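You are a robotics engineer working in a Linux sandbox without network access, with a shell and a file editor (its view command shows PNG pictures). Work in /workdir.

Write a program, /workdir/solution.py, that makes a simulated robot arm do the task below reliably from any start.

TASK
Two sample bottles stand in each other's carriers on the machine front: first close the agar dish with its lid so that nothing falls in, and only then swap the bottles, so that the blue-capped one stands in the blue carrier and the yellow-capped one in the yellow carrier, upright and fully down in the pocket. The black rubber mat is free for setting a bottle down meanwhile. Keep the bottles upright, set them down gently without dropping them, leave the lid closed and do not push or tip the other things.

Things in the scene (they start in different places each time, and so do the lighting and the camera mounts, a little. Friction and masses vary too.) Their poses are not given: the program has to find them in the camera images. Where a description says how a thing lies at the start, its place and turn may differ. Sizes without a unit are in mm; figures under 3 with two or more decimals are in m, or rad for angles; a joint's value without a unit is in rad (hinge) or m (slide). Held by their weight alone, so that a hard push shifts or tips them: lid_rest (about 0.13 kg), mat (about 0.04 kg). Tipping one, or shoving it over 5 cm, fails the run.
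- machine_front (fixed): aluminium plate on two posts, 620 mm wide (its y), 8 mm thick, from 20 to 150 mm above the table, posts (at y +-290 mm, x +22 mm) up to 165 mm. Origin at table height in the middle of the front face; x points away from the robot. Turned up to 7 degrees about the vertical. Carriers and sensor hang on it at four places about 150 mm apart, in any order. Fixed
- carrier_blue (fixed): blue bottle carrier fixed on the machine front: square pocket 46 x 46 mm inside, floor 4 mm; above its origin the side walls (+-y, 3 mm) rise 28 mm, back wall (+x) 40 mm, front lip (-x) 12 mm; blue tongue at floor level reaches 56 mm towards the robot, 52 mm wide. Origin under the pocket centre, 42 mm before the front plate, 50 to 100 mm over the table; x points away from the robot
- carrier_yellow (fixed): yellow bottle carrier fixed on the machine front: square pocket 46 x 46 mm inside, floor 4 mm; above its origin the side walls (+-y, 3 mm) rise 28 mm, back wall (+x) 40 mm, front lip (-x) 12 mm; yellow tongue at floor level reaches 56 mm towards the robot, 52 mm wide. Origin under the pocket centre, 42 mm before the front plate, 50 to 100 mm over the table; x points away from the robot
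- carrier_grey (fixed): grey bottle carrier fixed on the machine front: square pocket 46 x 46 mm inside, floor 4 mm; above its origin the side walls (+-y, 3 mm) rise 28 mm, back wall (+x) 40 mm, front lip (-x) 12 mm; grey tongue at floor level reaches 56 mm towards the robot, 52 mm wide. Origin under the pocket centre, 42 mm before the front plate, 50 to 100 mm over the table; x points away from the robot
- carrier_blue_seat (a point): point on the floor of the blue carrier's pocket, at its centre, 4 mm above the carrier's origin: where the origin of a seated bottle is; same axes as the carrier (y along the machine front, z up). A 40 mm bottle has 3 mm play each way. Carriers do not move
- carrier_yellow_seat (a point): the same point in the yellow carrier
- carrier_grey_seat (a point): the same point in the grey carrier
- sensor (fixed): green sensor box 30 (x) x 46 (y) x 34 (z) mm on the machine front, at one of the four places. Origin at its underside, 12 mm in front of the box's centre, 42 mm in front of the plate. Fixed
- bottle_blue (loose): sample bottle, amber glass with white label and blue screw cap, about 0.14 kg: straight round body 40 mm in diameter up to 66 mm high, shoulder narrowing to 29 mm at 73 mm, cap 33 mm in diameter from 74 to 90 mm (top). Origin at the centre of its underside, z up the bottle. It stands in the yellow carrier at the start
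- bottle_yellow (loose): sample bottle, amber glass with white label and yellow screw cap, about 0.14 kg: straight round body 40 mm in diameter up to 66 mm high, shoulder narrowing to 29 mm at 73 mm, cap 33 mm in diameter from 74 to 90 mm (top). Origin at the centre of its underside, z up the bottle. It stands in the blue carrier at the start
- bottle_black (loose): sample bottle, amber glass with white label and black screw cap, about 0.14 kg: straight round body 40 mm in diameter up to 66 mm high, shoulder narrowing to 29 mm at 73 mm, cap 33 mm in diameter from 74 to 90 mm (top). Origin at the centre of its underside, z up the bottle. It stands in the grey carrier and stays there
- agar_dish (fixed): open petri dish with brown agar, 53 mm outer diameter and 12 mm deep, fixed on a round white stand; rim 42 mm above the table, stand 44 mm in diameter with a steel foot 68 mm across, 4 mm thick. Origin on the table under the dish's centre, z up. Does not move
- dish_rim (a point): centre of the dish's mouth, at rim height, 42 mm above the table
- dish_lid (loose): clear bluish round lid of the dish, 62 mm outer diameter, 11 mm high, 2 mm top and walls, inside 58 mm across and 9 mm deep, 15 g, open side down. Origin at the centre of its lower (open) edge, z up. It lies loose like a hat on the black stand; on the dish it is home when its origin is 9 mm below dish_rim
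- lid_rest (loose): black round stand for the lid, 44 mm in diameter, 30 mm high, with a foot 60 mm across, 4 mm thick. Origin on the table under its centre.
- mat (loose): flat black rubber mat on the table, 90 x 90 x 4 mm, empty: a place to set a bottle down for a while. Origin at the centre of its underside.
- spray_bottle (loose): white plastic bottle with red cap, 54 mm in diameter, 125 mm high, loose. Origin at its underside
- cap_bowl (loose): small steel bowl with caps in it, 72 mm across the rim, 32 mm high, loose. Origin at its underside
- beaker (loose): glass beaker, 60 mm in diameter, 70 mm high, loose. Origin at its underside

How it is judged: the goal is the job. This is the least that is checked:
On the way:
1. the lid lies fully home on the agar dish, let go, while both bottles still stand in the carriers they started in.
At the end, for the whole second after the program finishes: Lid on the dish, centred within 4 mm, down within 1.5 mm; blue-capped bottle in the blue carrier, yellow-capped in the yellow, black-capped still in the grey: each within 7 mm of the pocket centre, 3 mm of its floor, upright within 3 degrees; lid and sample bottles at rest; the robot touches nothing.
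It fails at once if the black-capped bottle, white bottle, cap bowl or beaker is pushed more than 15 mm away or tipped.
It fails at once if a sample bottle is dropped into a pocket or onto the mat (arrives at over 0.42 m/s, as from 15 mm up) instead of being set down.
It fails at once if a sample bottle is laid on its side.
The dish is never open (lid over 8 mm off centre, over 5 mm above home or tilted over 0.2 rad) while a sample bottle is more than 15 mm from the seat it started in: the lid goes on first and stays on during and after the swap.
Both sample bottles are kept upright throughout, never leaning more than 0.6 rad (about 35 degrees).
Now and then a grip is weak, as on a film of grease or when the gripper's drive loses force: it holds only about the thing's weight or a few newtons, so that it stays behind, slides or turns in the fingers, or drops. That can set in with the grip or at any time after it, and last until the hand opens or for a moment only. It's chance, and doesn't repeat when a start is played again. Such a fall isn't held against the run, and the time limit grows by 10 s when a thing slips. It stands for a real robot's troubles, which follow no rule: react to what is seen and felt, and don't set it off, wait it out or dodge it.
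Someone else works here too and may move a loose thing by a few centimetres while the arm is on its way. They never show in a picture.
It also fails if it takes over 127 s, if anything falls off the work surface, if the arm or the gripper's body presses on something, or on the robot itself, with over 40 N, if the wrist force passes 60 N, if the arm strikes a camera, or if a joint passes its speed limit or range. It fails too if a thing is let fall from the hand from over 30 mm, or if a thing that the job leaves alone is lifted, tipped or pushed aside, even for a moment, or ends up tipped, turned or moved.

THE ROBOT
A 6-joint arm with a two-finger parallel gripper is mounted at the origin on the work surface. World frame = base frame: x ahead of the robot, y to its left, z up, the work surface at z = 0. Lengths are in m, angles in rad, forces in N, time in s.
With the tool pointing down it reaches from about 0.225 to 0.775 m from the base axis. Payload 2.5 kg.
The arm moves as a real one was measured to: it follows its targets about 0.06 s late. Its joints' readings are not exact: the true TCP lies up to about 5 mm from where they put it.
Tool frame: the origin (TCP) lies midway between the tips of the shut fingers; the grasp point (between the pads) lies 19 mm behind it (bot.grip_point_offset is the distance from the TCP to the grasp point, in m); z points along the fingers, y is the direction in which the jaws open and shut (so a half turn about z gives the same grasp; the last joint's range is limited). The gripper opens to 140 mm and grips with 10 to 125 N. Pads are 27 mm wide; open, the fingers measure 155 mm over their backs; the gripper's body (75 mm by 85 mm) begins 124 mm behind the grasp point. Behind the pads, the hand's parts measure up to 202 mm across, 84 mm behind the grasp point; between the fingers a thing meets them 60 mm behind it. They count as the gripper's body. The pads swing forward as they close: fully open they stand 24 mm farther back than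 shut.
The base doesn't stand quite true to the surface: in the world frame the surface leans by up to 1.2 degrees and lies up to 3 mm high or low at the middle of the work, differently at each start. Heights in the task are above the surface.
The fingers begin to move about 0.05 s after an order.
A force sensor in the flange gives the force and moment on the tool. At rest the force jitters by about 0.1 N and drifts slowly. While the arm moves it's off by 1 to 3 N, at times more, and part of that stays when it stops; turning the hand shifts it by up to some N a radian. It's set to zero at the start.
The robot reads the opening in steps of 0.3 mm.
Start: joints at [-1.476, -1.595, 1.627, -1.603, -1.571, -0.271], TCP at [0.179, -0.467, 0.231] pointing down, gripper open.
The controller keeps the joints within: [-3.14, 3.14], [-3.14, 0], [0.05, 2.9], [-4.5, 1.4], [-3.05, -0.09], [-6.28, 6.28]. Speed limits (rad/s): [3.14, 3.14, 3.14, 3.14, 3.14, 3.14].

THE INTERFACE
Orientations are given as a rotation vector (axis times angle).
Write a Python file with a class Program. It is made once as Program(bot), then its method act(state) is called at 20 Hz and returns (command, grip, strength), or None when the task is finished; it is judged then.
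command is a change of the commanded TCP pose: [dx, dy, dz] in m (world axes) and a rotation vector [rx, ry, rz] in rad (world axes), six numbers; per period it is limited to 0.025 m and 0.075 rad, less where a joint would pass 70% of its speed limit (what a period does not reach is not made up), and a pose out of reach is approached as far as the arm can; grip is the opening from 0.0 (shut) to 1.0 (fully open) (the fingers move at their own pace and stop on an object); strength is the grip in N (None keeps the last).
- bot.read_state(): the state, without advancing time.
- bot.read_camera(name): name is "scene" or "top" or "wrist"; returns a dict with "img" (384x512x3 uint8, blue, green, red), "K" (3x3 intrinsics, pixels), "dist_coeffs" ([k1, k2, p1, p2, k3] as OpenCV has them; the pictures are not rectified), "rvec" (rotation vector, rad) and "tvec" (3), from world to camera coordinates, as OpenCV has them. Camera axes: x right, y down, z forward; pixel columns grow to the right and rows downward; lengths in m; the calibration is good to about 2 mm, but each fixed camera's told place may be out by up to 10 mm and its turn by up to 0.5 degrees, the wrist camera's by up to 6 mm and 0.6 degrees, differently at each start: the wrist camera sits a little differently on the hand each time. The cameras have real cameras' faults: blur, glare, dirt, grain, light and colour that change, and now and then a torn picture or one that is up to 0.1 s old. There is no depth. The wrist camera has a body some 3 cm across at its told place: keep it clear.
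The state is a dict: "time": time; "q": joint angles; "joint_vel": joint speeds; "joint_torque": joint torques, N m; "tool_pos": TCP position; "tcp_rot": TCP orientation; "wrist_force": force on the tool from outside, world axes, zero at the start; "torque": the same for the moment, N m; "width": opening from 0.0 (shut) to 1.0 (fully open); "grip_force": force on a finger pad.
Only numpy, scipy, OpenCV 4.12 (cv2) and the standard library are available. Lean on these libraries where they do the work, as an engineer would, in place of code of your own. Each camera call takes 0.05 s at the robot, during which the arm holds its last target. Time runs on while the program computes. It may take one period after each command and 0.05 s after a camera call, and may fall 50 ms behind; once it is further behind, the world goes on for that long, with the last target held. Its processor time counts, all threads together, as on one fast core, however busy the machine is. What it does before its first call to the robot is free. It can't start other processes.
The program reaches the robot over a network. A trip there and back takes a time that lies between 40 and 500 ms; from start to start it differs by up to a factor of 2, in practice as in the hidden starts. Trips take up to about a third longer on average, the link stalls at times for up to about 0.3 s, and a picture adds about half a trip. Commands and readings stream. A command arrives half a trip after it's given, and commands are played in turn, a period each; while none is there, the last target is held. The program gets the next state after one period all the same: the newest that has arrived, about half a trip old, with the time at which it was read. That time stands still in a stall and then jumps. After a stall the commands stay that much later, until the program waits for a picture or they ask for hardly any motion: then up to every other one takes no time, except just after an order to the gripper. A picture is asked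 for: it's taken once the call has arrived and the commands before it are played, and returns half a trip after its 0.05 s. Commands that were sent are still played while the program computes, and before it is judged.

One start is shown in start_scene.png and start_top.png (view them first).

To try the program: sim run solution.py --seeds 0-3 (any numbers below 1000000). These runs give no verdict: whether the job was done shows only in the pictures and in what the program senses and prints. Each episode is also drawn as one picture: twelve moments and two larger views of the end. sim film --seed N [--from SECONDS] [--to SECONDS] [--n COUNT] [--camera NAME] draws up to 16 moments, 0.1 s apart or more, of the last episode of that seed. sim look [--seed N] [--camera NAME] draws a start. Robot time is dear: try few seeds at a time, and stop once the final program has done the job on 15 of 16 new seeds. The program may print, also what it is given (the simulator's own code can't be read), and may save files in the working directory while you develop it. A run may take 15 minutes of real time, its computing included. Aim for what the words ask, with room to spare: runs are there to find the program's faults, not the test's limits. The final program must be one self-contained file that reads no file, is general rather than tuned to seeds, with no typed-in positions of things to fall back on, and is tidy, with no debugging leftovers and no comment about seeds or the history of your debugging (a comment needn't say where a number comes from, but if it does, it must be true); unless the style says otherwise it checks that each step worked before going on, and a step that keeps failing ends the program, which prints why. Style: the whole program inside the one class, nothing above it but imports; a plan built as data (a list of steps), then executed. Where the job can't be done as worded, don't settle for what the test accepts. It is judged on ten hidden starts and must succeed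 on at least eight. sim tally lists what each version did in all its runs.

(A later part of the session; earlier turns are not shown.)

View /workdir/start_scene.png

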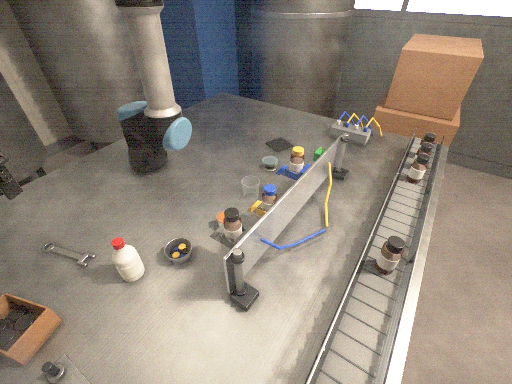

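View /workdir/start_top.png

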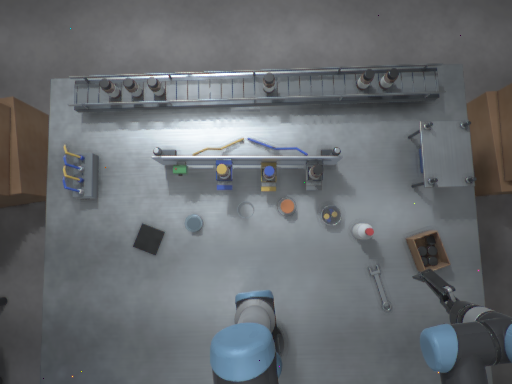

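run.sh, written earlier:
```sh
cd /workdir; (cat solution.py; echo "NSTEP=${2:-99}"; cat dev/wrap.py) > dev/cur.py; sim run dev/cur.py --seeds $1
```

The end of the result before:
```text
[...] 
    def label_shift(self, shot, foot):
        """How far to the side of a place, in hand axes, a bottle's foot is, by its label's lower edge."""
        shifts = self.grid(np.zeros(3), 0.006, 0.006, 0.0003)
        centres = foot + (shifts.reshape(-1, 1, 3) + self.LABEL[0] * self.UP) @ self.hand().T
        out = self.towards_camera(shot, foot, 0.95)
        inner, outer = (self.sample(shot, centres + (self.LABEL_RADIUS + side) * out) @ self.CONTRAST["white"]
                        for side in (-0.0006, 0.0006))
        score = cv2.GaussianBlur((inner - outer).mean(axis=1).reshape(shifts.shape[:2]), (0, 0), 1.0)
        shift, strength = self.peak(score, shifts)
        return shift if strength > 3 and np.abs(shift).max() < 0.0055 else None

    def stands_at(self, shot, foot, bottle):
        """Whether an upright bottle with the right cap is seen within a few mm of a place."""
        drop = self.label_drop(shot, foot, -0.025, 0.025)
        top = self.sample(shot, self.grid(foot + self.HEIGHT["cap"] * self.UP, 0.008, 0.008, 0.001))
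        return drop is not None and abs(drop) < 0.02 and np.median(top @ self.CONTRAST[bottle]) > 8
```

```bash
cd /workdir && cat solution.py
```

```bash
cd /workdir && sim tally; cat dev/run.sh
```

```text
from functools import partial

import cv2
import numpy as np
from scipy.ndimage import gaussian_filter1d
from scipy.optimize import least_squares
from scipy.spatial.transform import Rotation


class Program:
    """Closes the agar dish, then swaps the two sample bottles by way of the mat.

    The top camera gives rough places. The wrist camera gives exact ones: outlines are fitted
    in several views, and the places are adjusted together with the camera's seat on the hand.
    Things are set down by feel. Lengths are in m; yaw is the direction from the TCP to the camera.
    """

    class Failure(Exception):
        """A step did not work."""

    PERIOD = 0.05
    ATTEMPTS = 5
    TIME_LIMIT = 127.0
    FULL_OPENING = 0.14
    UP = np.array([0.0, 0.0, 1.0])
    HUE = {"red": 356, "agar": 20, "yellow": 50, "green": 130, "blue": 226}
    CONTRAST = {"agar": (-1, 0, 1), "yellow": (-1, 0.5, 0.5), "blue": (1, -0.5, -0.5),
                "teal": (0.4, 0.6, -1), "black": (-0.33, -0.33, -0.33), "white": (0.7, 0.3, 0)}
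    # Landmarks: colour, radius or half sides, and the depth of a side wall that blurs the outline.
    MARKS = {"dish": ("agar", 0.0245, 0.0),
             "lid": ("teal", 0.031, 0.0),
             "mat": ("black", (0.045, 0.045), 0.0),
             "blue cap": ("blue", 0.0165, 0.016),
             "yellow cap": ("yellow", 0.0165, 0.016),
             "blue tongue": ("blue", (0.008, 0.026), 0.0),
             "yellow tongue": ("yellow", (0.008, 0.026), 0.0)}
    # Things on the table as the top camera sees them: colour, height, size and least score.
    LOOSE = {"spray": ("red", 0.125, 0.013, 0.1),
             "dish": ("agar", 0.0335, 0.025, 0.2),
             "lid": ("teal", 0.028, 0.031, 0.01),
             "mat": ("black", 0.004, (0.045, 0.045), 0.03),
             "bowl": ("black", 0.03, 0.034, 0.0)}
    # Heights of the landmarks above the table, and of a cap above its bottle's foot.
    HEIGHT = {"dish": 0.0335, "lid": 0.028, "mat": 0.004, "closed lid": 0.04, "cap": 0.09}
    TONGUE_REACH = 0.048  # from the middle of a tongue's coloured end to the carrier's seat
    LABEL, LABEL_RADIUS = (0.018, 0.056), 0.0203  # heights of a label's edges above the bottle's foot
    # Grips: width of the thing, opening round it, force, and depth of the TCP below the landmark.
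    LID_GRIP = (0.062, 0.078, 10.0, 0.015)
    BOTTLE_GRIP = (0.04, 0.062, 12.0, 0.055)
    # TCP heights that clear the loose things, the machine, and both with a bottle in hand.
    LOW, HIGH, CARRY = 0.15, 0.225, 0.28
    EMPTY = 0.028  # fingers that are closer than this hold nothing
    LIFT = 0.05
    LEAST_SLIDE = 0.005  # smaller slides cannot be told from changes of light
    TOUCH_FORCE = 3.0
    DUCK = 0.42  # the pitch at which the hand reaches under a carrier's tongue

    def __init__(self, bot):
        self.bot = bot
        # Each step: what it does, how, and about how many seconds it takes.
        self.plan = [
            ("find everything", self.find_everything, 2),
            ("measure the dish", self.measure_dish, 10),
            ("measure the blue carrier", partial(self.measure_carrier, "blue"), 4),
            ("measure the yellow carrier", partial(self.measure_carrier, "yellow"), 3),
            ("close the dish", self.close_dish, 16),
            ("measure the mat", self.measure_mat, 4),
            ("put the blue bottle on the mat", partial(self.transfer, "blue", "mat"), 17),
            ("put the yellow bottle in its carrier", partial(self.transfer, "yellow", "yellow"), 17),
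            ("put the blue bottle in its carrier", partial(self.transfer, "blue", "blue"), 18),
            ("withdraw", self.withdraw, 1),
        ]
        self.steps_done = 0
        self.state = bot.read_state()
        tool = Rotation.from_rotvec(self.state["tcp_rot"]).as_matrix()
        self.pos, self.yaw = np.array(self.state["tool_pos"], float), np.arctan2(tool[1, 0], tool[0, 0])
        self.pitch = self.wanted_pitch = 0.0  # about the jaws' axis, leaning towards the camera
        self.park = self.pos
        self.opening, self.strength = self.FULL_OPENING, None
        self.camera_offset = None
        self.errors = np.zeros(8)  # the wrist camera's turn (3) and shift (3), the hand's tilt (2)
        self.place, self.prior, self.sightings = {}, {}, []
        self.table_heights, self.glass = {}, {}
        self.machine_yaw = 0.0
        self.stands_in = {"blue": "yellow", "yellow": "blue"}  # None: not in a carrier
        self.first_cap = {carrier: f"{bottle} cap" for bottle, carrier in self.stands_in.items()}
        self.held = None  # the held lid's middle or the held bottle's foot, in hand axes
        self.label_bias = 0.0
        self.exit = np.zeros(3)
        self.lost = False
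        self.script = self.execute()

    def act(self, state):
        self.state = state
        return next(self.script, None)

    def execute(self):
        for name, step, _ in self.plan:
            for attempt in range(1, self.ATTEMPTS + 1):
                try:
                    yield from step()
                    break
                except self.Failure as why:
                    print(f"Failed to {name} (attempt {attempt}): {why}.")
                if attempt == self.ATTEMPTS or (self.lost and self.state["time"] > self.TIME_LIMIT - 12):
                    print(f"Giving up: cannot {name}.")
                    return
            self.steps_done += 1
        print("Done: the dish is closed and the bottles are swapped.")

    def time_to_spare(self):
        return self.TIME_LIMIT - self.state["time"] - sum(seconds for _, _, seconds in self.plan[self.steps_done:])

    # -------------------------------------------------------------- measuring

    def find_everything(self):
        self.camera_offset = (self.picture("wrist")["pos"] - self.pos) @ self.turn(self.yaw)
        shot = self.top_picture()
        self.find_machine(shot)
        for name in self.LOOSE:
            self.find_loose(shot, name)
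        yield from self.wait(1)

    def measure_dish(self):
        """Views of the dish with the hand turned and shifted also calibrate the camera and the hand."""
        first, last = self.facing() + 2.1, self.facing()
        views = [(first, 0.0, 0.07, 0.28), (first, -0.02, -0.07, 0.0),
                 (last, -0.02, 0.08, 0.0), (last, -0.02, -0.08, 0.0)]
        self.note_glass("dish", (yield from self.survey(["dish"], views, 0.04)))
        yaw, entry = self.way_in("dish", self.lid_home() - self.LID_GRIP[3] * self.UP, self.LID_GRIP)
        self.opening = self.LID_GRIP[1]
        yield from self.travel(self.place["dish"] + entry + 0.018 * self.UP, yaw)
        if not (yield from self.glance("dish", 0.01)):
            raise self.Failure("the dish is not under the hand")
        self.note_table("dish")

    def measure_mat(self):
        if self.lost:
            yield from self.find_again("mat")
        self.lost = True
        yield from self.measure_loose("mat")
        self.lost = False
        self.note_table("mat")

    def measure_loose(self, name):
        side = np.copysign(0.07, self.pos[1] - self.place[name][1])
        views = [(self.facing(), -0.03, side, 0.0), (self.facing(), -0.03, -side, 0.0)]
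        self.note_glass(name, (yield from self.survey([name], views, 0.07)))

    def measure_carrier(self, carrier):
        tongue, cap = f"{carrier} tongue", self.first_cap[carrier]
        side = np.copysign(0.05, self.pos[1] - self.place[tongue][1])
        views = [(self.facing(), -0.02, side, 0.0), (self.facing(), -0.02, -side, 0.0)]
        yield from self.survey([tongue, cap], views, 0.025)
        if self.count("blue tongue") and self.count("yellow tongue"):
            self.machine_yaw = self.yaw_of_machine(self.place["blue tongue"], self.place["yellow tongue"])

    def find_again(self, name):
        """Takes the arm out of the top camera's view and looks for a thing that has gone missing."""
        self.wanted_pitch = 0.0
        yield from self.travel(self.park, self.facing() + 1.0, opening=self.FULL_OPENING)
        yield from self.settle()
        self.find_loose(self.top_picture(), name)

    # -------------------------------------------------------------------- lid

    def close_dish(self):
        if self.lost:
            if self.near(self.pos, self.place["dish"], 0.1) and (yield from self.dish_is_closed()):
                self.lost = False
                return
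            yield from self.find_again("lid")
        if self.held is None:
            self.lost = True
            yield from self.measure_loose("lid")
            self.lost = False
            yield from self.take_lid()
        yield from self.put_lid()
        if not (yield from self.dish_is_closed()):
            self.lost = True
            raise self.Failure("the lid does not sit on the dish")

    def take_lid(self):
        if max(self.overhang(self.place[name]) for name in ("lid", "dish")) > -0.028:
            self.wanted_pitch = self.DUCK
        fallen = "lid" in self.table_heights and self.place["lid"][2] - self.table(self.place["lid"]) < 0.017
        yield from self.grasp("lid", self.LID_GRIP, fallen)
        if "lid" not in self.table_heights:
            self.note_table("lid")
        yield from self.lift("lid", self.LID_GRIP)
        found = self.outline(self.picture("wrist"), "lid", self.pos + self.hand() @ self.held, 0.012)
        if found is not None:
            self.held = (found - self.pos) @ self.hand()

    def put_lid(self):
        """Lowers the lid onto the dish. If it meets the rim, places just beside are tried."""
        yaw, entry = self.way_in("dish", self.lid_home(), self.LID_GRIP)
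        yield from self.travel(self.lid_home() + entry + (0.025 - self.held[2]) * self.UP, yaw, self.LOW + 0.015)
        gaps = {}
        for nudge in ((0, 0), (0, 0.002), (0, -0.002), (0.002, 0), (-0.002, 0)):
            gaps[nudge] = yield from self.lower_lid(nudge)
            if gaps[nudge] < np.clip(max(gaps.values()) - 0.005, 0.005, 0.007):
                break
            print(f"The lid stopped {gaps[nudge] * 1000:.0f} mm short.")
        else:
            yield from self.lower_lid(min(gaps, key=lambda nudge: gaps[nudge] + np.hypot(*nudge)))
        yield from self.let_go(self.LID_GRIP)
        yield from self.move(self.pos + entry, speed=0.1)

    def lower_lid(self, nudge):
        target = self.lid_home() - self.hand() @ (self.held + [*nudge, 0])
        yield from self.move(np.append(self.pos[:2], target[2] + 0.015), speed=0.1)
        yield from self.move(target + 0.015 * self.UP, speed=0.1)
        gap = yield from self.lower(target[2])
        yield from self.check_grip("lid")
        return gap

    def dish_is_closed(self):
        home = self.lid_home()
        for back in (0.0, -0.03):
            shot = yield from self.look(home, self.yaw, back, 0.0, 0.0)
            found = self.outline(shot, "lid", home, 0.006)
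            if found is not None and self.near(found, home, 0.0038):
                return True
        return False

    # ---------------------------------------------------------------- bottles

    def transfer(self, bottle, goal):
        cap = f"{bottle} cap"
        if self.lost:
            yield from self.find_bottle(bottle)
            if self.stands_in[bottle] == goal:
                return
        if self.held is None:
            yield from self.take_bottle(bottle)
        if goal == "mat":
            shot = yield from self.look(self.place["mat"], self.facing(), 0.0, 0.0, self.CARRY)
            yield from self.check_bottle(cap, shot)
            if not (self.sight("mat", shot, 0.07) or (yield from self.glance("mat", 0.1))):
                raise self.Failure("the mat is not where it was")
        yield from self.put_bottle(bottle, None if goal == "mat" else goal)

    def find_bottle(self, bottle):
        """Looks for a bottle that got away: first below the hand, then all over the table."""
        cap = f"{bottle} cap"
        carrier = next((colour for colour in self.stands_in if self.near(self.pos, self.seat(colour), 0.03)), None)
        foot = self.seat(carrier) if carrier else np.append(self.pos[:2], self.table(self.pos))
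        self.stands_in[bottle] = None
        self.expect(cap, foot + self.HEIGHT["cap"] * self.UP, (0.02, 0.02, 0.001 if carrier else 0.01))
        shot = yield from self.look(self.place[cap], self.facing(), -0.07, 0.0, 0.0)
        if carrier and self.stands_at(shot, foot, bottle):
            self.stands_in[bottle] = carrier
        else:
            if carrier or not self.sight(cap, shot, 0.05):
                yield from self.find_again(cap)
            yield from self.measure_loose(cap)
        self.lost = False

    def take_bottle(self, bottle):
        cap, carrier = f"{bottle} cap", self.stands_in[bottle]
        yield from self.grasp(cap, self.BOTTLE_GRIP)
        self.held = self.held - self.HEIGHT["cap"] * self.UP
        foot = self.pos + self.hand() @ self.held
        shot = self.picture("wrist")
        self.label_bias = self.label_drop(shot, foot, -0.01, 0.01) or 0.0
        self.measure_held_foot(shot)
        foot = self.pos + self.hand() @ self.held
        yield from self.lift(cap, self.BOTTLE_GRIP)
        slide = yield from self.check_bottle(cap, self.picture("wrist"))
        if slide > self.LIFT - 0.008:
            yield from self.let_go(self.BOTTLE_GRIP)
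            raise self.Failure("the bottle stayed behind")
        if slide > self.LEAST_SLIDE and self.time_to_spare() > 12:
            yield from self.set_bottle_down(bottle, carrier, foot, 0.008)
            raise self.Failure("the bottle slid in the fingers and was put back")

    def check_bottle(self, cap, shot):
        """Updates where the held bottle's foot hangs; returns how far it has slid down."""
        self.state = self.bot.read_state()
        yield from self.check_grip(cap)
        # The fingers' width tells whether they hold the body or have slid up to the cap.
        hang = -self.held[2]
        least, most = (0.008, 0.07) if self.holds_body() else (0.066, 0.094)
        drop = self.label_drop(shot, self.pos - hang * self.hand()[:, 2], least - hang, most - hang)
        slide = 0.0 if drop is None else drop - self.label_bias
        if abs(slide) > self.LEAST_SLIDE:
            self.held = self.held - slide * self.UP
        self.measure_held_foot(shot)
        return slide

    def holds_body(self):
        return self.width() > self.BOTTLE_GRIP[0] - 0.003

    def measure_held_foot(self, shot):
        shift = self.label_shift(shot, self.pos + self.hand() @ self.held)
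        if shift is not None:
            self.held = self.held + shift

    def aim(self, foot, yaw):
        """The TCP position that brings the held bottle's foot to a place."""
        return foot - self.hand(foot, yaw) @ self.held

    def put_bottle(self, bottle, carrier):
        """Brings the bottle over a carrier, or over the mat if that is None, and sets it down."""
        cap = f"{bottle} cap"
< truncated lines 307-679 >
...scaled):
            x = guess + scaled * spread
            from_tcp = x[8:].reshape(-1, 3)[index] - tcps
            from_camera = Rotation.from_rotvec(-self.tilt(tcps, x)).apply(from_tcp) + tcps - centres
            local = (np.einsum("ni,nij->nj", from_camera, rots) - x[3:6]) @ cv2.Rodrigues(x[:3])[0]
            return np.concatenate([((local[:, :2] / local[:, 2:] - rays) / noise).ravel(), scaled])

        start = np.concatenate([self.errors] + [self.place[name] for name in names])
        fit = least_squares(residuals, (start - guess) / spread, loss="soft_l1", f_scale=2.0,
                            ftol=1e-4, max_nfev=20)
        x = guess + fit.x * spread
        self.errors = x[:8]
        self.place.update(zip(map(str, names), x[8:].reshape(-1, 3)))

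    def note_glass(self, name, shots):
        """Looks for the faint rim of the beaker round a landmark."""
        step, radius = 0.002, 0.03
        points = self.grid(np.append(self.place[name][:2], 0.07), 0.15, 0.15, step)
        x, y = np.mgrid[-18:19, -18:19] * step
        ring = np.exp(-((np.hypot(x, y) - radius) / 0.002) ** 2)
        ring = ring * np.exp(2j * np.arctan2(y, x)) / ring.sum()
        score = 0
        for shot in shots:
            grey = cv2.GaussianBlur(self.likeness(self.sample(shot, points), "black"), (0, 0), 0.7)
            slope = np.gradient(grey, axis=0) + 1j * np.gradient(grey, axis=1)
            edges = slope ** 2 / (np.abs(slope) ** 2 + 0.005 ** 2)
            score += cv2.filter2D(edges.real, -1, ring.real) + cv2.filter2D(edges.imag, -1, ring.imag)
        for other in (*self.LOOSE, name):
            score *= ~self.near(points, self.place[other], 0.065)
        place, strength = self.peak(score * self.near(points, self.place[name], 0.12) / len(shots), points)
        if strength > 0.22:
            self.glass[name] = (place, radius, 0.07)

    # --------------------------------------------------------------- pictures

    def picture(self, camera):
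        """A white-balanced picture together with the camera's told pose."""
        shot = self.bot.read_camera(camera)
        image = cv2.medianBlur(shot["img"], 3).astype(np.float32)
        pixels = image[::4, ::4].reshape(-1, 3)
        grey = pixels.mean(axis=1, keepdims=True)
        usable = (grey[:, 0] > 30) & (grey[:, 0] < 220)
        if usable.sum() > 100:
            image /= np.median(pixels[usable] / grey[usable], axis=0)
        rot = Rotation.from_rotvec(np.ravel(shot["rvec"])).as_matrix().T
        return {"camera": camera, "image": image, "K": np.asarray(shot["K"], float),
                "dist": np.ravel(shot["dist_coeffs"]), "rot": rot, "pos": -rot @ np.ravel(shot["tvec"]),
                "tcp": np.array(self.bot.read_state()["tool_pos"], float)}

    def top_picture(self):
        shots = [self.picture("top") for _ in range(3)]
        return dict(shots[0], image=np.median([shot["image"] for shot in shots], axis=0))

    def pose_of(self, shot):
        """The camera's axes and place, corrected for the errors found so far."""
        if shot["camera"] != "wrist":
            return shot["rot"], shot["pos"]
        askew = cv2.Rodrigues(self.tilt(shot["tcp"], self.errors))[0]
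        return (askew @ shot["rot"] @ cv2.Rodrigues(self.errors[:3])[0],
                shot["tcp"] + askew @ (shot["pos"] - shot["tcp"] + shot["rot"] @ self.errors[3:6]))

    def sample(self, shot, points):
        """The picture's colours at a 2-D array of world points."""
        rot, pos = self.pose_of(shot)
        local = (points - pos) @ rot
        flat = local[..., :2] / local[..., 2:]
        r2 = (flat ** 2).sum(axis=-1, keepdims=True)
        k1, k2, _, _, k3 = shot["dist"]
        flat = flat * (1 + r2 * (k1 + r2 * (k2 + r2 * k3)))
        pixels = flat * np.diag(shot["K"])[:2] + shot["K"][:2, 2]
        return cv2.remap(shot["image"], pixels.astype(np.float32), None, cv2.INTER_LINEAR,
                         borderMode=cv2.BORDER_REPLICATE)

    @staticmethod
    def grid(centre, half_x, half_y, step):
        """A level grid of world points round a centre."""
        x, y = (np.arange(-round(half / step), round(half / step) + 1) * step for half in (half_x, half_y))
        x, y = np.meshgrid(x, y, indexing="ij")
        return np.stack([x, y, 0 * x], axis=-1) + centre

    @staticmethod
    def near(points, place, radius):
        return np.linalg.norm(points[..., :2] - place[:2], axis=-1) < radius

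    @staticmethod
    def peak(score, points):
        best = np.unravel_index(np.argmax(score), score.shape)
        return points[best].copy(), float(score[best])

    def likeness(self, colours, colour):
        """How much each pixel looks like the named colour, whatever its brightness."""
        if colour == "black":
            return -np.log(colours.mean(axis=-1) + 10)
        hue, saturation, value = cv2.split(cv2.cvtColor(colours, cv2.COLOR_BGR2HSV))
        if colour == "teal":
            tint = np.clip(colours @ self.CONTRAST["teal"] / (value + 40), -0.005, 0.2)
            return tint * (saturation < 0.5) * (np.abs(colours[..., 0] - colours[..., 1]) < 0.2 * value)
        tolerance = {"red": 12, "agar": 12, "yellow": 16}.get(colour, 25)
        off = (hue - self.HUE[colour] + 180) % 360 - 180
        strength = np.clip((saturation * value / (value + 15) - 0.1) / 0.25, 0, 1)
        return strength * np.exp(-(off / tolerance) ** 2)

    @staticmethod
    def match(values, step, size, yaw, band=0.012):
        """The mean just inside a disc (radius) or rectangle (half sides) less the mean just outside."""
        n = int((np.linalg.norm(size) + 0.008) / step) + 1
        x, y = np.mgrid[-n:n + 1, -n:n + 1] * step
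        if np.isscalar(size):
            outside = np.hypot(x, y) - size
        else:
            c, s = np.cos(yaw), np.sin(yaw)
            outside = np.maximum(abs(c * x + s * y) - size[0], abs(c * y - s * x) - size[1])
        inner, outer = (outside < 0) & (outside > -band), (outside > 0) & (outside < 0.008)
        kernel = inner / inner.sum() - outer / outer.sum()
        return cv2.filter2D(values.astype(np.float32), -1, kernel.astype(np.float32),
                            borderType=cv2.BORDER_REPLICATE)

    def scan(self, shot, colour, height, size):
        """How well a coloured shape at a height fits each place in the arm's reach."""
        step = 0.003
        points = self.grid(np.array([0.5, 0.0, height]), 0.27, 0.5, step)
        values = self.likeness(self.sample(shot, points), colour)
        turns = np.arange(0, np.pi / 2, 0.2) if size == self.MARKS["mat"][1] else [0.0]
        return np.max([self.match(values, step, size, turn) for turn in turns], axis=0), values, points

    def keep_best(self, name, score, points, least):
        place, strength = self.peak(score, points)
        if strength < least:
            raise self.Failure(f"the top camera does not show the {name}")
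        self.expect(name, place, (0.02, 0.02, 0.03))

    def find_machine(self, shot):
        """Rough places of the caps, each behind the other colour's tongue, and of the sensor."""
        for bottle, carrier in self.stands_in.items():
            cap, tongue = f"{bottle} cap", f"{carrier} tongue"
            caps, _, high = self.scan(shot, bottle, 0.169, self.MARKS[cap][1])
            tongues, _, low = self.scan(shot, carrier, 0.079, self.MARKS[tongue][1])
            rows = round(self.TONGUE_REACH / (low[1, 0, 0] - low[0, 0, 0]))
            behind = cv2.dilate(np.roll(tongues, rows, axis=0), np.ones((7, 9)))
            self.keep_best(cap, caps * (behind + 0.1), high, 0.03)
            in_front = self.near(low, self.place[cap] - [self.TONGUE_REACH, 0, 0], 0.02)
            self.keep_best(tongue, (tongues + 1) * in_front, low, 0.0)
        self.machine_yaw = self.yaw_of_machine(self.place["blue cap"], self.place["yellow cap"])
        score, _, points = self.scan(shot, "green", 0.11, (0.015, 0.023))
        self.keep_best("sensor", score, points, 0.0)

    def find_loose(self, shot, name):
        """The rough place of a loose thing."""
        if name.endswith("cap"):
            score, _, points = self.scan(shot, name.split()[0], self.HEIGHT["cap"], self.MARKS[name][1])
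            return self.keep_best(name, score, points, 0.45)
        colour, height, size, least = self.LOOSE[name]
        score, _, points = self.scan(shot, colour, height, size)
        if colour == "black":
            spare_caps = cv2.blur(self.scan(shot, "yellow", height, 0.01)[1], (15, 15))
            score = score * spare_caps if name == "bowl" else score - 8 * spare_caps
        score *= (points - self.seat("blue")) @ self.ahead() < -0.045
        for other in self.LOOSE:
            if other != name and other in self.place and not self.lost:
                score *= ~self.near(points, self.place[other], 0.06)
        return self.keep_best(name, score, points, least)

    def outline(self, shot, name, guess, search):
        """Finds a landmark near a guess, at the guess's height; returns its centre or None."""
        colour, size, _ = self.MARKS[name]
        step, half = 0.0015, search + np.linalg.norm(size) + 0.01
        points = self.grid(guess, half, half, step)
        values = self.likeness(self.sample(shot, points), colour)
        inside = self.near(points, guess, search)
        band = 0.005 if colour == "teal" else 0.012
        turns = np.arange(0, np.pi / 2, 0.1) if name == "mat" else [self.machine_yaw]
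        peaks = [(*self.peak(self.match(values, step, size, turn, band) * inside, points), turn) for turn in turns]
        centre, strength, turn = max(peaks, key=lambda peak: peak[1])
        if strength < (0.012 if colour == "teal" else 0.05):
            return None
        return self.fit_edges(shot, name, centre, turn)

    def contour(self, size):
        """Points round a disc or a rectangle, and the outward normals there."""
        if np.isscalar(size):
            normals = Rotation.from_euler("z", np.arange(64) * np.pi / 32).apply([1, 0, 0])
            return normals * size, normals
        normals = np.repeat([[1, 0, 0], [0, 1, 0], [-1, 0, 0], [0, -1, 0]], 16, axis=0)
        along = np.cross(self.UP, normals) * np.tile(np.linspace(-1, 1, 16), 4)[:, None]
        halves = np.array([*size, 0])
        return normals * halves + along * (halves - 0.004), normals

    def fit_edges(self, shot, name, centre, turn):
        """Fits a landmark's contour to the colour edges near it; None if too few of them agree.
        Edges where a side wall is in view are left out."""
        colour, size, wall = self.MARKS[name]
        rim, normals = self.contour(size)
        camera, step = self.pose_of(shot)[1], 0.00025
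        offsets, rows = np.arange(-20, 21) * step, np.arange(len(rim))
        growth, blur = 0.0, 1.6 if colour == "teal" else 1.0
        for _ in range(3):
            edge, out = rim @ self.turn(turn).T, normals @ self.turn(turn).T
            side = (out * (camera - centre - edge)).sum(axis=1) * wall / (camera[2] - centre[2])
            start = centre + edge + growth * out
            profile = self.sample(shot, start[:, None] + out[:, None] * offsets[:, None]) @ self.CONTRAST[colour]
            fall = -np.gradient(cv2.GaussianBlur(profile, (0, 0), sigmaX=2.5 * blur, sigmaY=0.7 * blur), axis=1)
            best = np.clip(fall.argmax(axis=1), 1, len(offsets) - 2)
            left, middle, right = (fall[rows, best + k] for k in (-1, 0, 1))
            shift = offsets[best] + step * np.clip((left - right) / (2 * (left + right) - 4 * middle - 1e-9), -1, 1)
            usable = side < 0.001
            sharp = usable & (middle > 0.25 * np.percentile(middle, 75)) & (np.abs(shift) < 0.0045)
            if sharp.sum() < 20:
                return None
            # Unknowns, in mm: shift in x and y, growth, and the turn at 30 mm from the centre.
            model = np.column_stack([out[:, :2], np.ones(len(out)), np.cross(edge, out)[:, 2] / 0.03])[sharp]
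            fit = least_squares(lambda x: model @ x - 1000 * shift[sharp], np.zeros(4), jac=lambda x: model.copy(),
                                loss="cauchy", f_scale=0.4 * blur, ftol=1e-3)
            centre, growth = centre + np.append(fit.x[:2], 0) / 1000, growth + fit.x[2] / 1000
            turn += 0.0 if np.isscalar(size) else fit.x[3] / 30
        support = (np.abs(fit.fun) < blur).sum() / usable.sum()
        return centre if support > 0.4 and abs(growth) < 0.1 * np.max(size) + 0.001 else None

    def towards_camera(self, shot, foot, spread):
        """Level unit vectors round a bottle's axis, on the side that the camera sees."""
        x, y, _ = self.pose_of(shot)[1] - foot
        return Rotation.from_euler("z", np.arctan2(y, x) + np.linspace(-spread, spread, 21)).apply([1, 0, 0])

    def label_drop(self, shot, foot, least, most):
        """How much lower than expected a bottle's label is, by its upper edge; None if it is not seen."""
        step = 0.0005
        heights = self.LABEL[1] + np.arange(-most - 0.03, -least + 0.015, step)
        axis = foot + heights[:, None, None] * self.hand()[:, 2]
        profile = self.sample(shot, axis + self.LABEL_RADIUS * self.towards_camera(shot, foot, 0.5))
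        profile = np.log(profile.mean(axis=1) @ self.CONTRAST["white"] + 10)
        # Each candidate edge needs white label all the way below it and dark glass above.
        edges = np.arange(60, len(heights) - 30)
        contrast = [min(profile[k - 56:k - 30].mean(), profile[k - 30:k - 4].mean()) - profile[k + 4:k + 26].mean()
                    for k in edges]
        if max(contrast) < 0.06:
            return None
        around = edges[np.argmax(contrast)] + np.arange(-14, 15)
        fall = -gaussian_filter1d(np.exp(profile), 4, order=1)
        return self.LABEL[1] - heights[around[fall[around].argmax()]]

    def label_shift(self, shot, foot):
        """How far to the side of a place, in hand axes, a bottle's foot is, by its label's lower edge."""
        shifts = self.grid(np.zeros(3), 0.006, 0.006, 0.0003)
        centres = foot + (shifts.reshape(-1, 1, 3) + self.LABEL[0] * self.UP) @ self.hand().T
        out = self.towards_camera(shot, foot, 0.95)
        inner, outer = (self.sample(shot, centres + (self.LABEL_RADIUS + side) * out) @ self.CONTRAST["white"]
                        for side in (-0.0006, 0.0006))
        score = cv2.GaussianBlur((inner - outer).mean(axis=1).reshape(shifts.shape[:2]), (0, 0), 1.0)
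        shift, strength = self.peak(score, shifts)
        return shift if strength > 3 and np.abs(shift).max() < 0.0055 else None

    def stands_at(self, shot, foot, bottle):
        """Whether an upright bottle with the right cap is seen within a few mm of a place."""
        drop = self.label_drop(shot, foot, -0.025, 0.025)
        top = self.sample(shot, self.grid(foot + self.HEIGHT["cap"] * self.UP, 0.008, 0.008, 0.001))
        return drop is not None and abs(drop) < 0.02 and np.median(top @ self.CONTRAST[bottle]) > 8
```

```text
versions 1-3: 3 runs
version 4, dev/cur.py: 1 runs, on seeds 3; peak wrist force 35 N, highest fall 0 mm, largest shift of a thing to be left alone 0 mm
version 5, dev/cur.py: 3 runs, on seeds 18,26,28; peak wrist force 6 N, highest fall 0 mm, largest shift of a thing to be left alone 0 mm
version 6, dev/cur.py: 1 runs, on seeds 28; peak wrist force 43 N, highest fall 0 mm, largest shift of a thing to be left alone 0 mm
version 7, dev/cur.py: 1 runs, on seeds 28; peak wrist force 24 N, highest fall 0 mm, largest shift of a thing to be left alone 0 mm
version 8, dev/cur.py: 3 runs, on seeds 9,18,26; peak wrist force 38 N, highest fall 0 mm, largest shift of a thing to be left alone 0 mm
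version 9, dev/cur.py: 4 runs, on seeds 9,11,17,23; peak wrist force 33 N, highest fall 0 mm, largest shift of a thing to be left alone 0 mm
version 10, dev/cur.py: 4 runs, on seeds 100-103; peak wrist force 32 N, highest fall 0 mm, largest shift of a thing to be left alone 0 mm
version 11, dev/i1.py: 1 runs, on seeds 104; peak wrist force 61 N, highest fall 0 mm, largest shift of a thing to be left alone 0 mm
version 12, dev/i2.py: 1 runs, on seeds 105; peak wrist force 26 N, highest fall 0 mm, largest shift of a thing to be left alone 0 mm
version 13, dev/i1.py: 1 runs, on seeds 104; peak wrist force 6 N, highest fall 3 mm, largest shift of a thing to be left alone 0 mm
version 14, dev/i1.py: 1 runs, on seeds 104; peak wrist force 19 N, highest fall 6 mm, largest shift of a thing to be left alone 0 mm
version 15, dev/cur.py: 6 runs, on seeds 106-111; peak wrist force 33 N, highest fall 1 mm, largest shift of a thing to be left alone 0 mm
The program as it stands hasn't run.
cd /workdir; (cat solution.py; echo "NSTEP=${2:-99}"; cat dev/wrap.py) > dev/cur.py; sim run dev/cur.py --seeds $1
```

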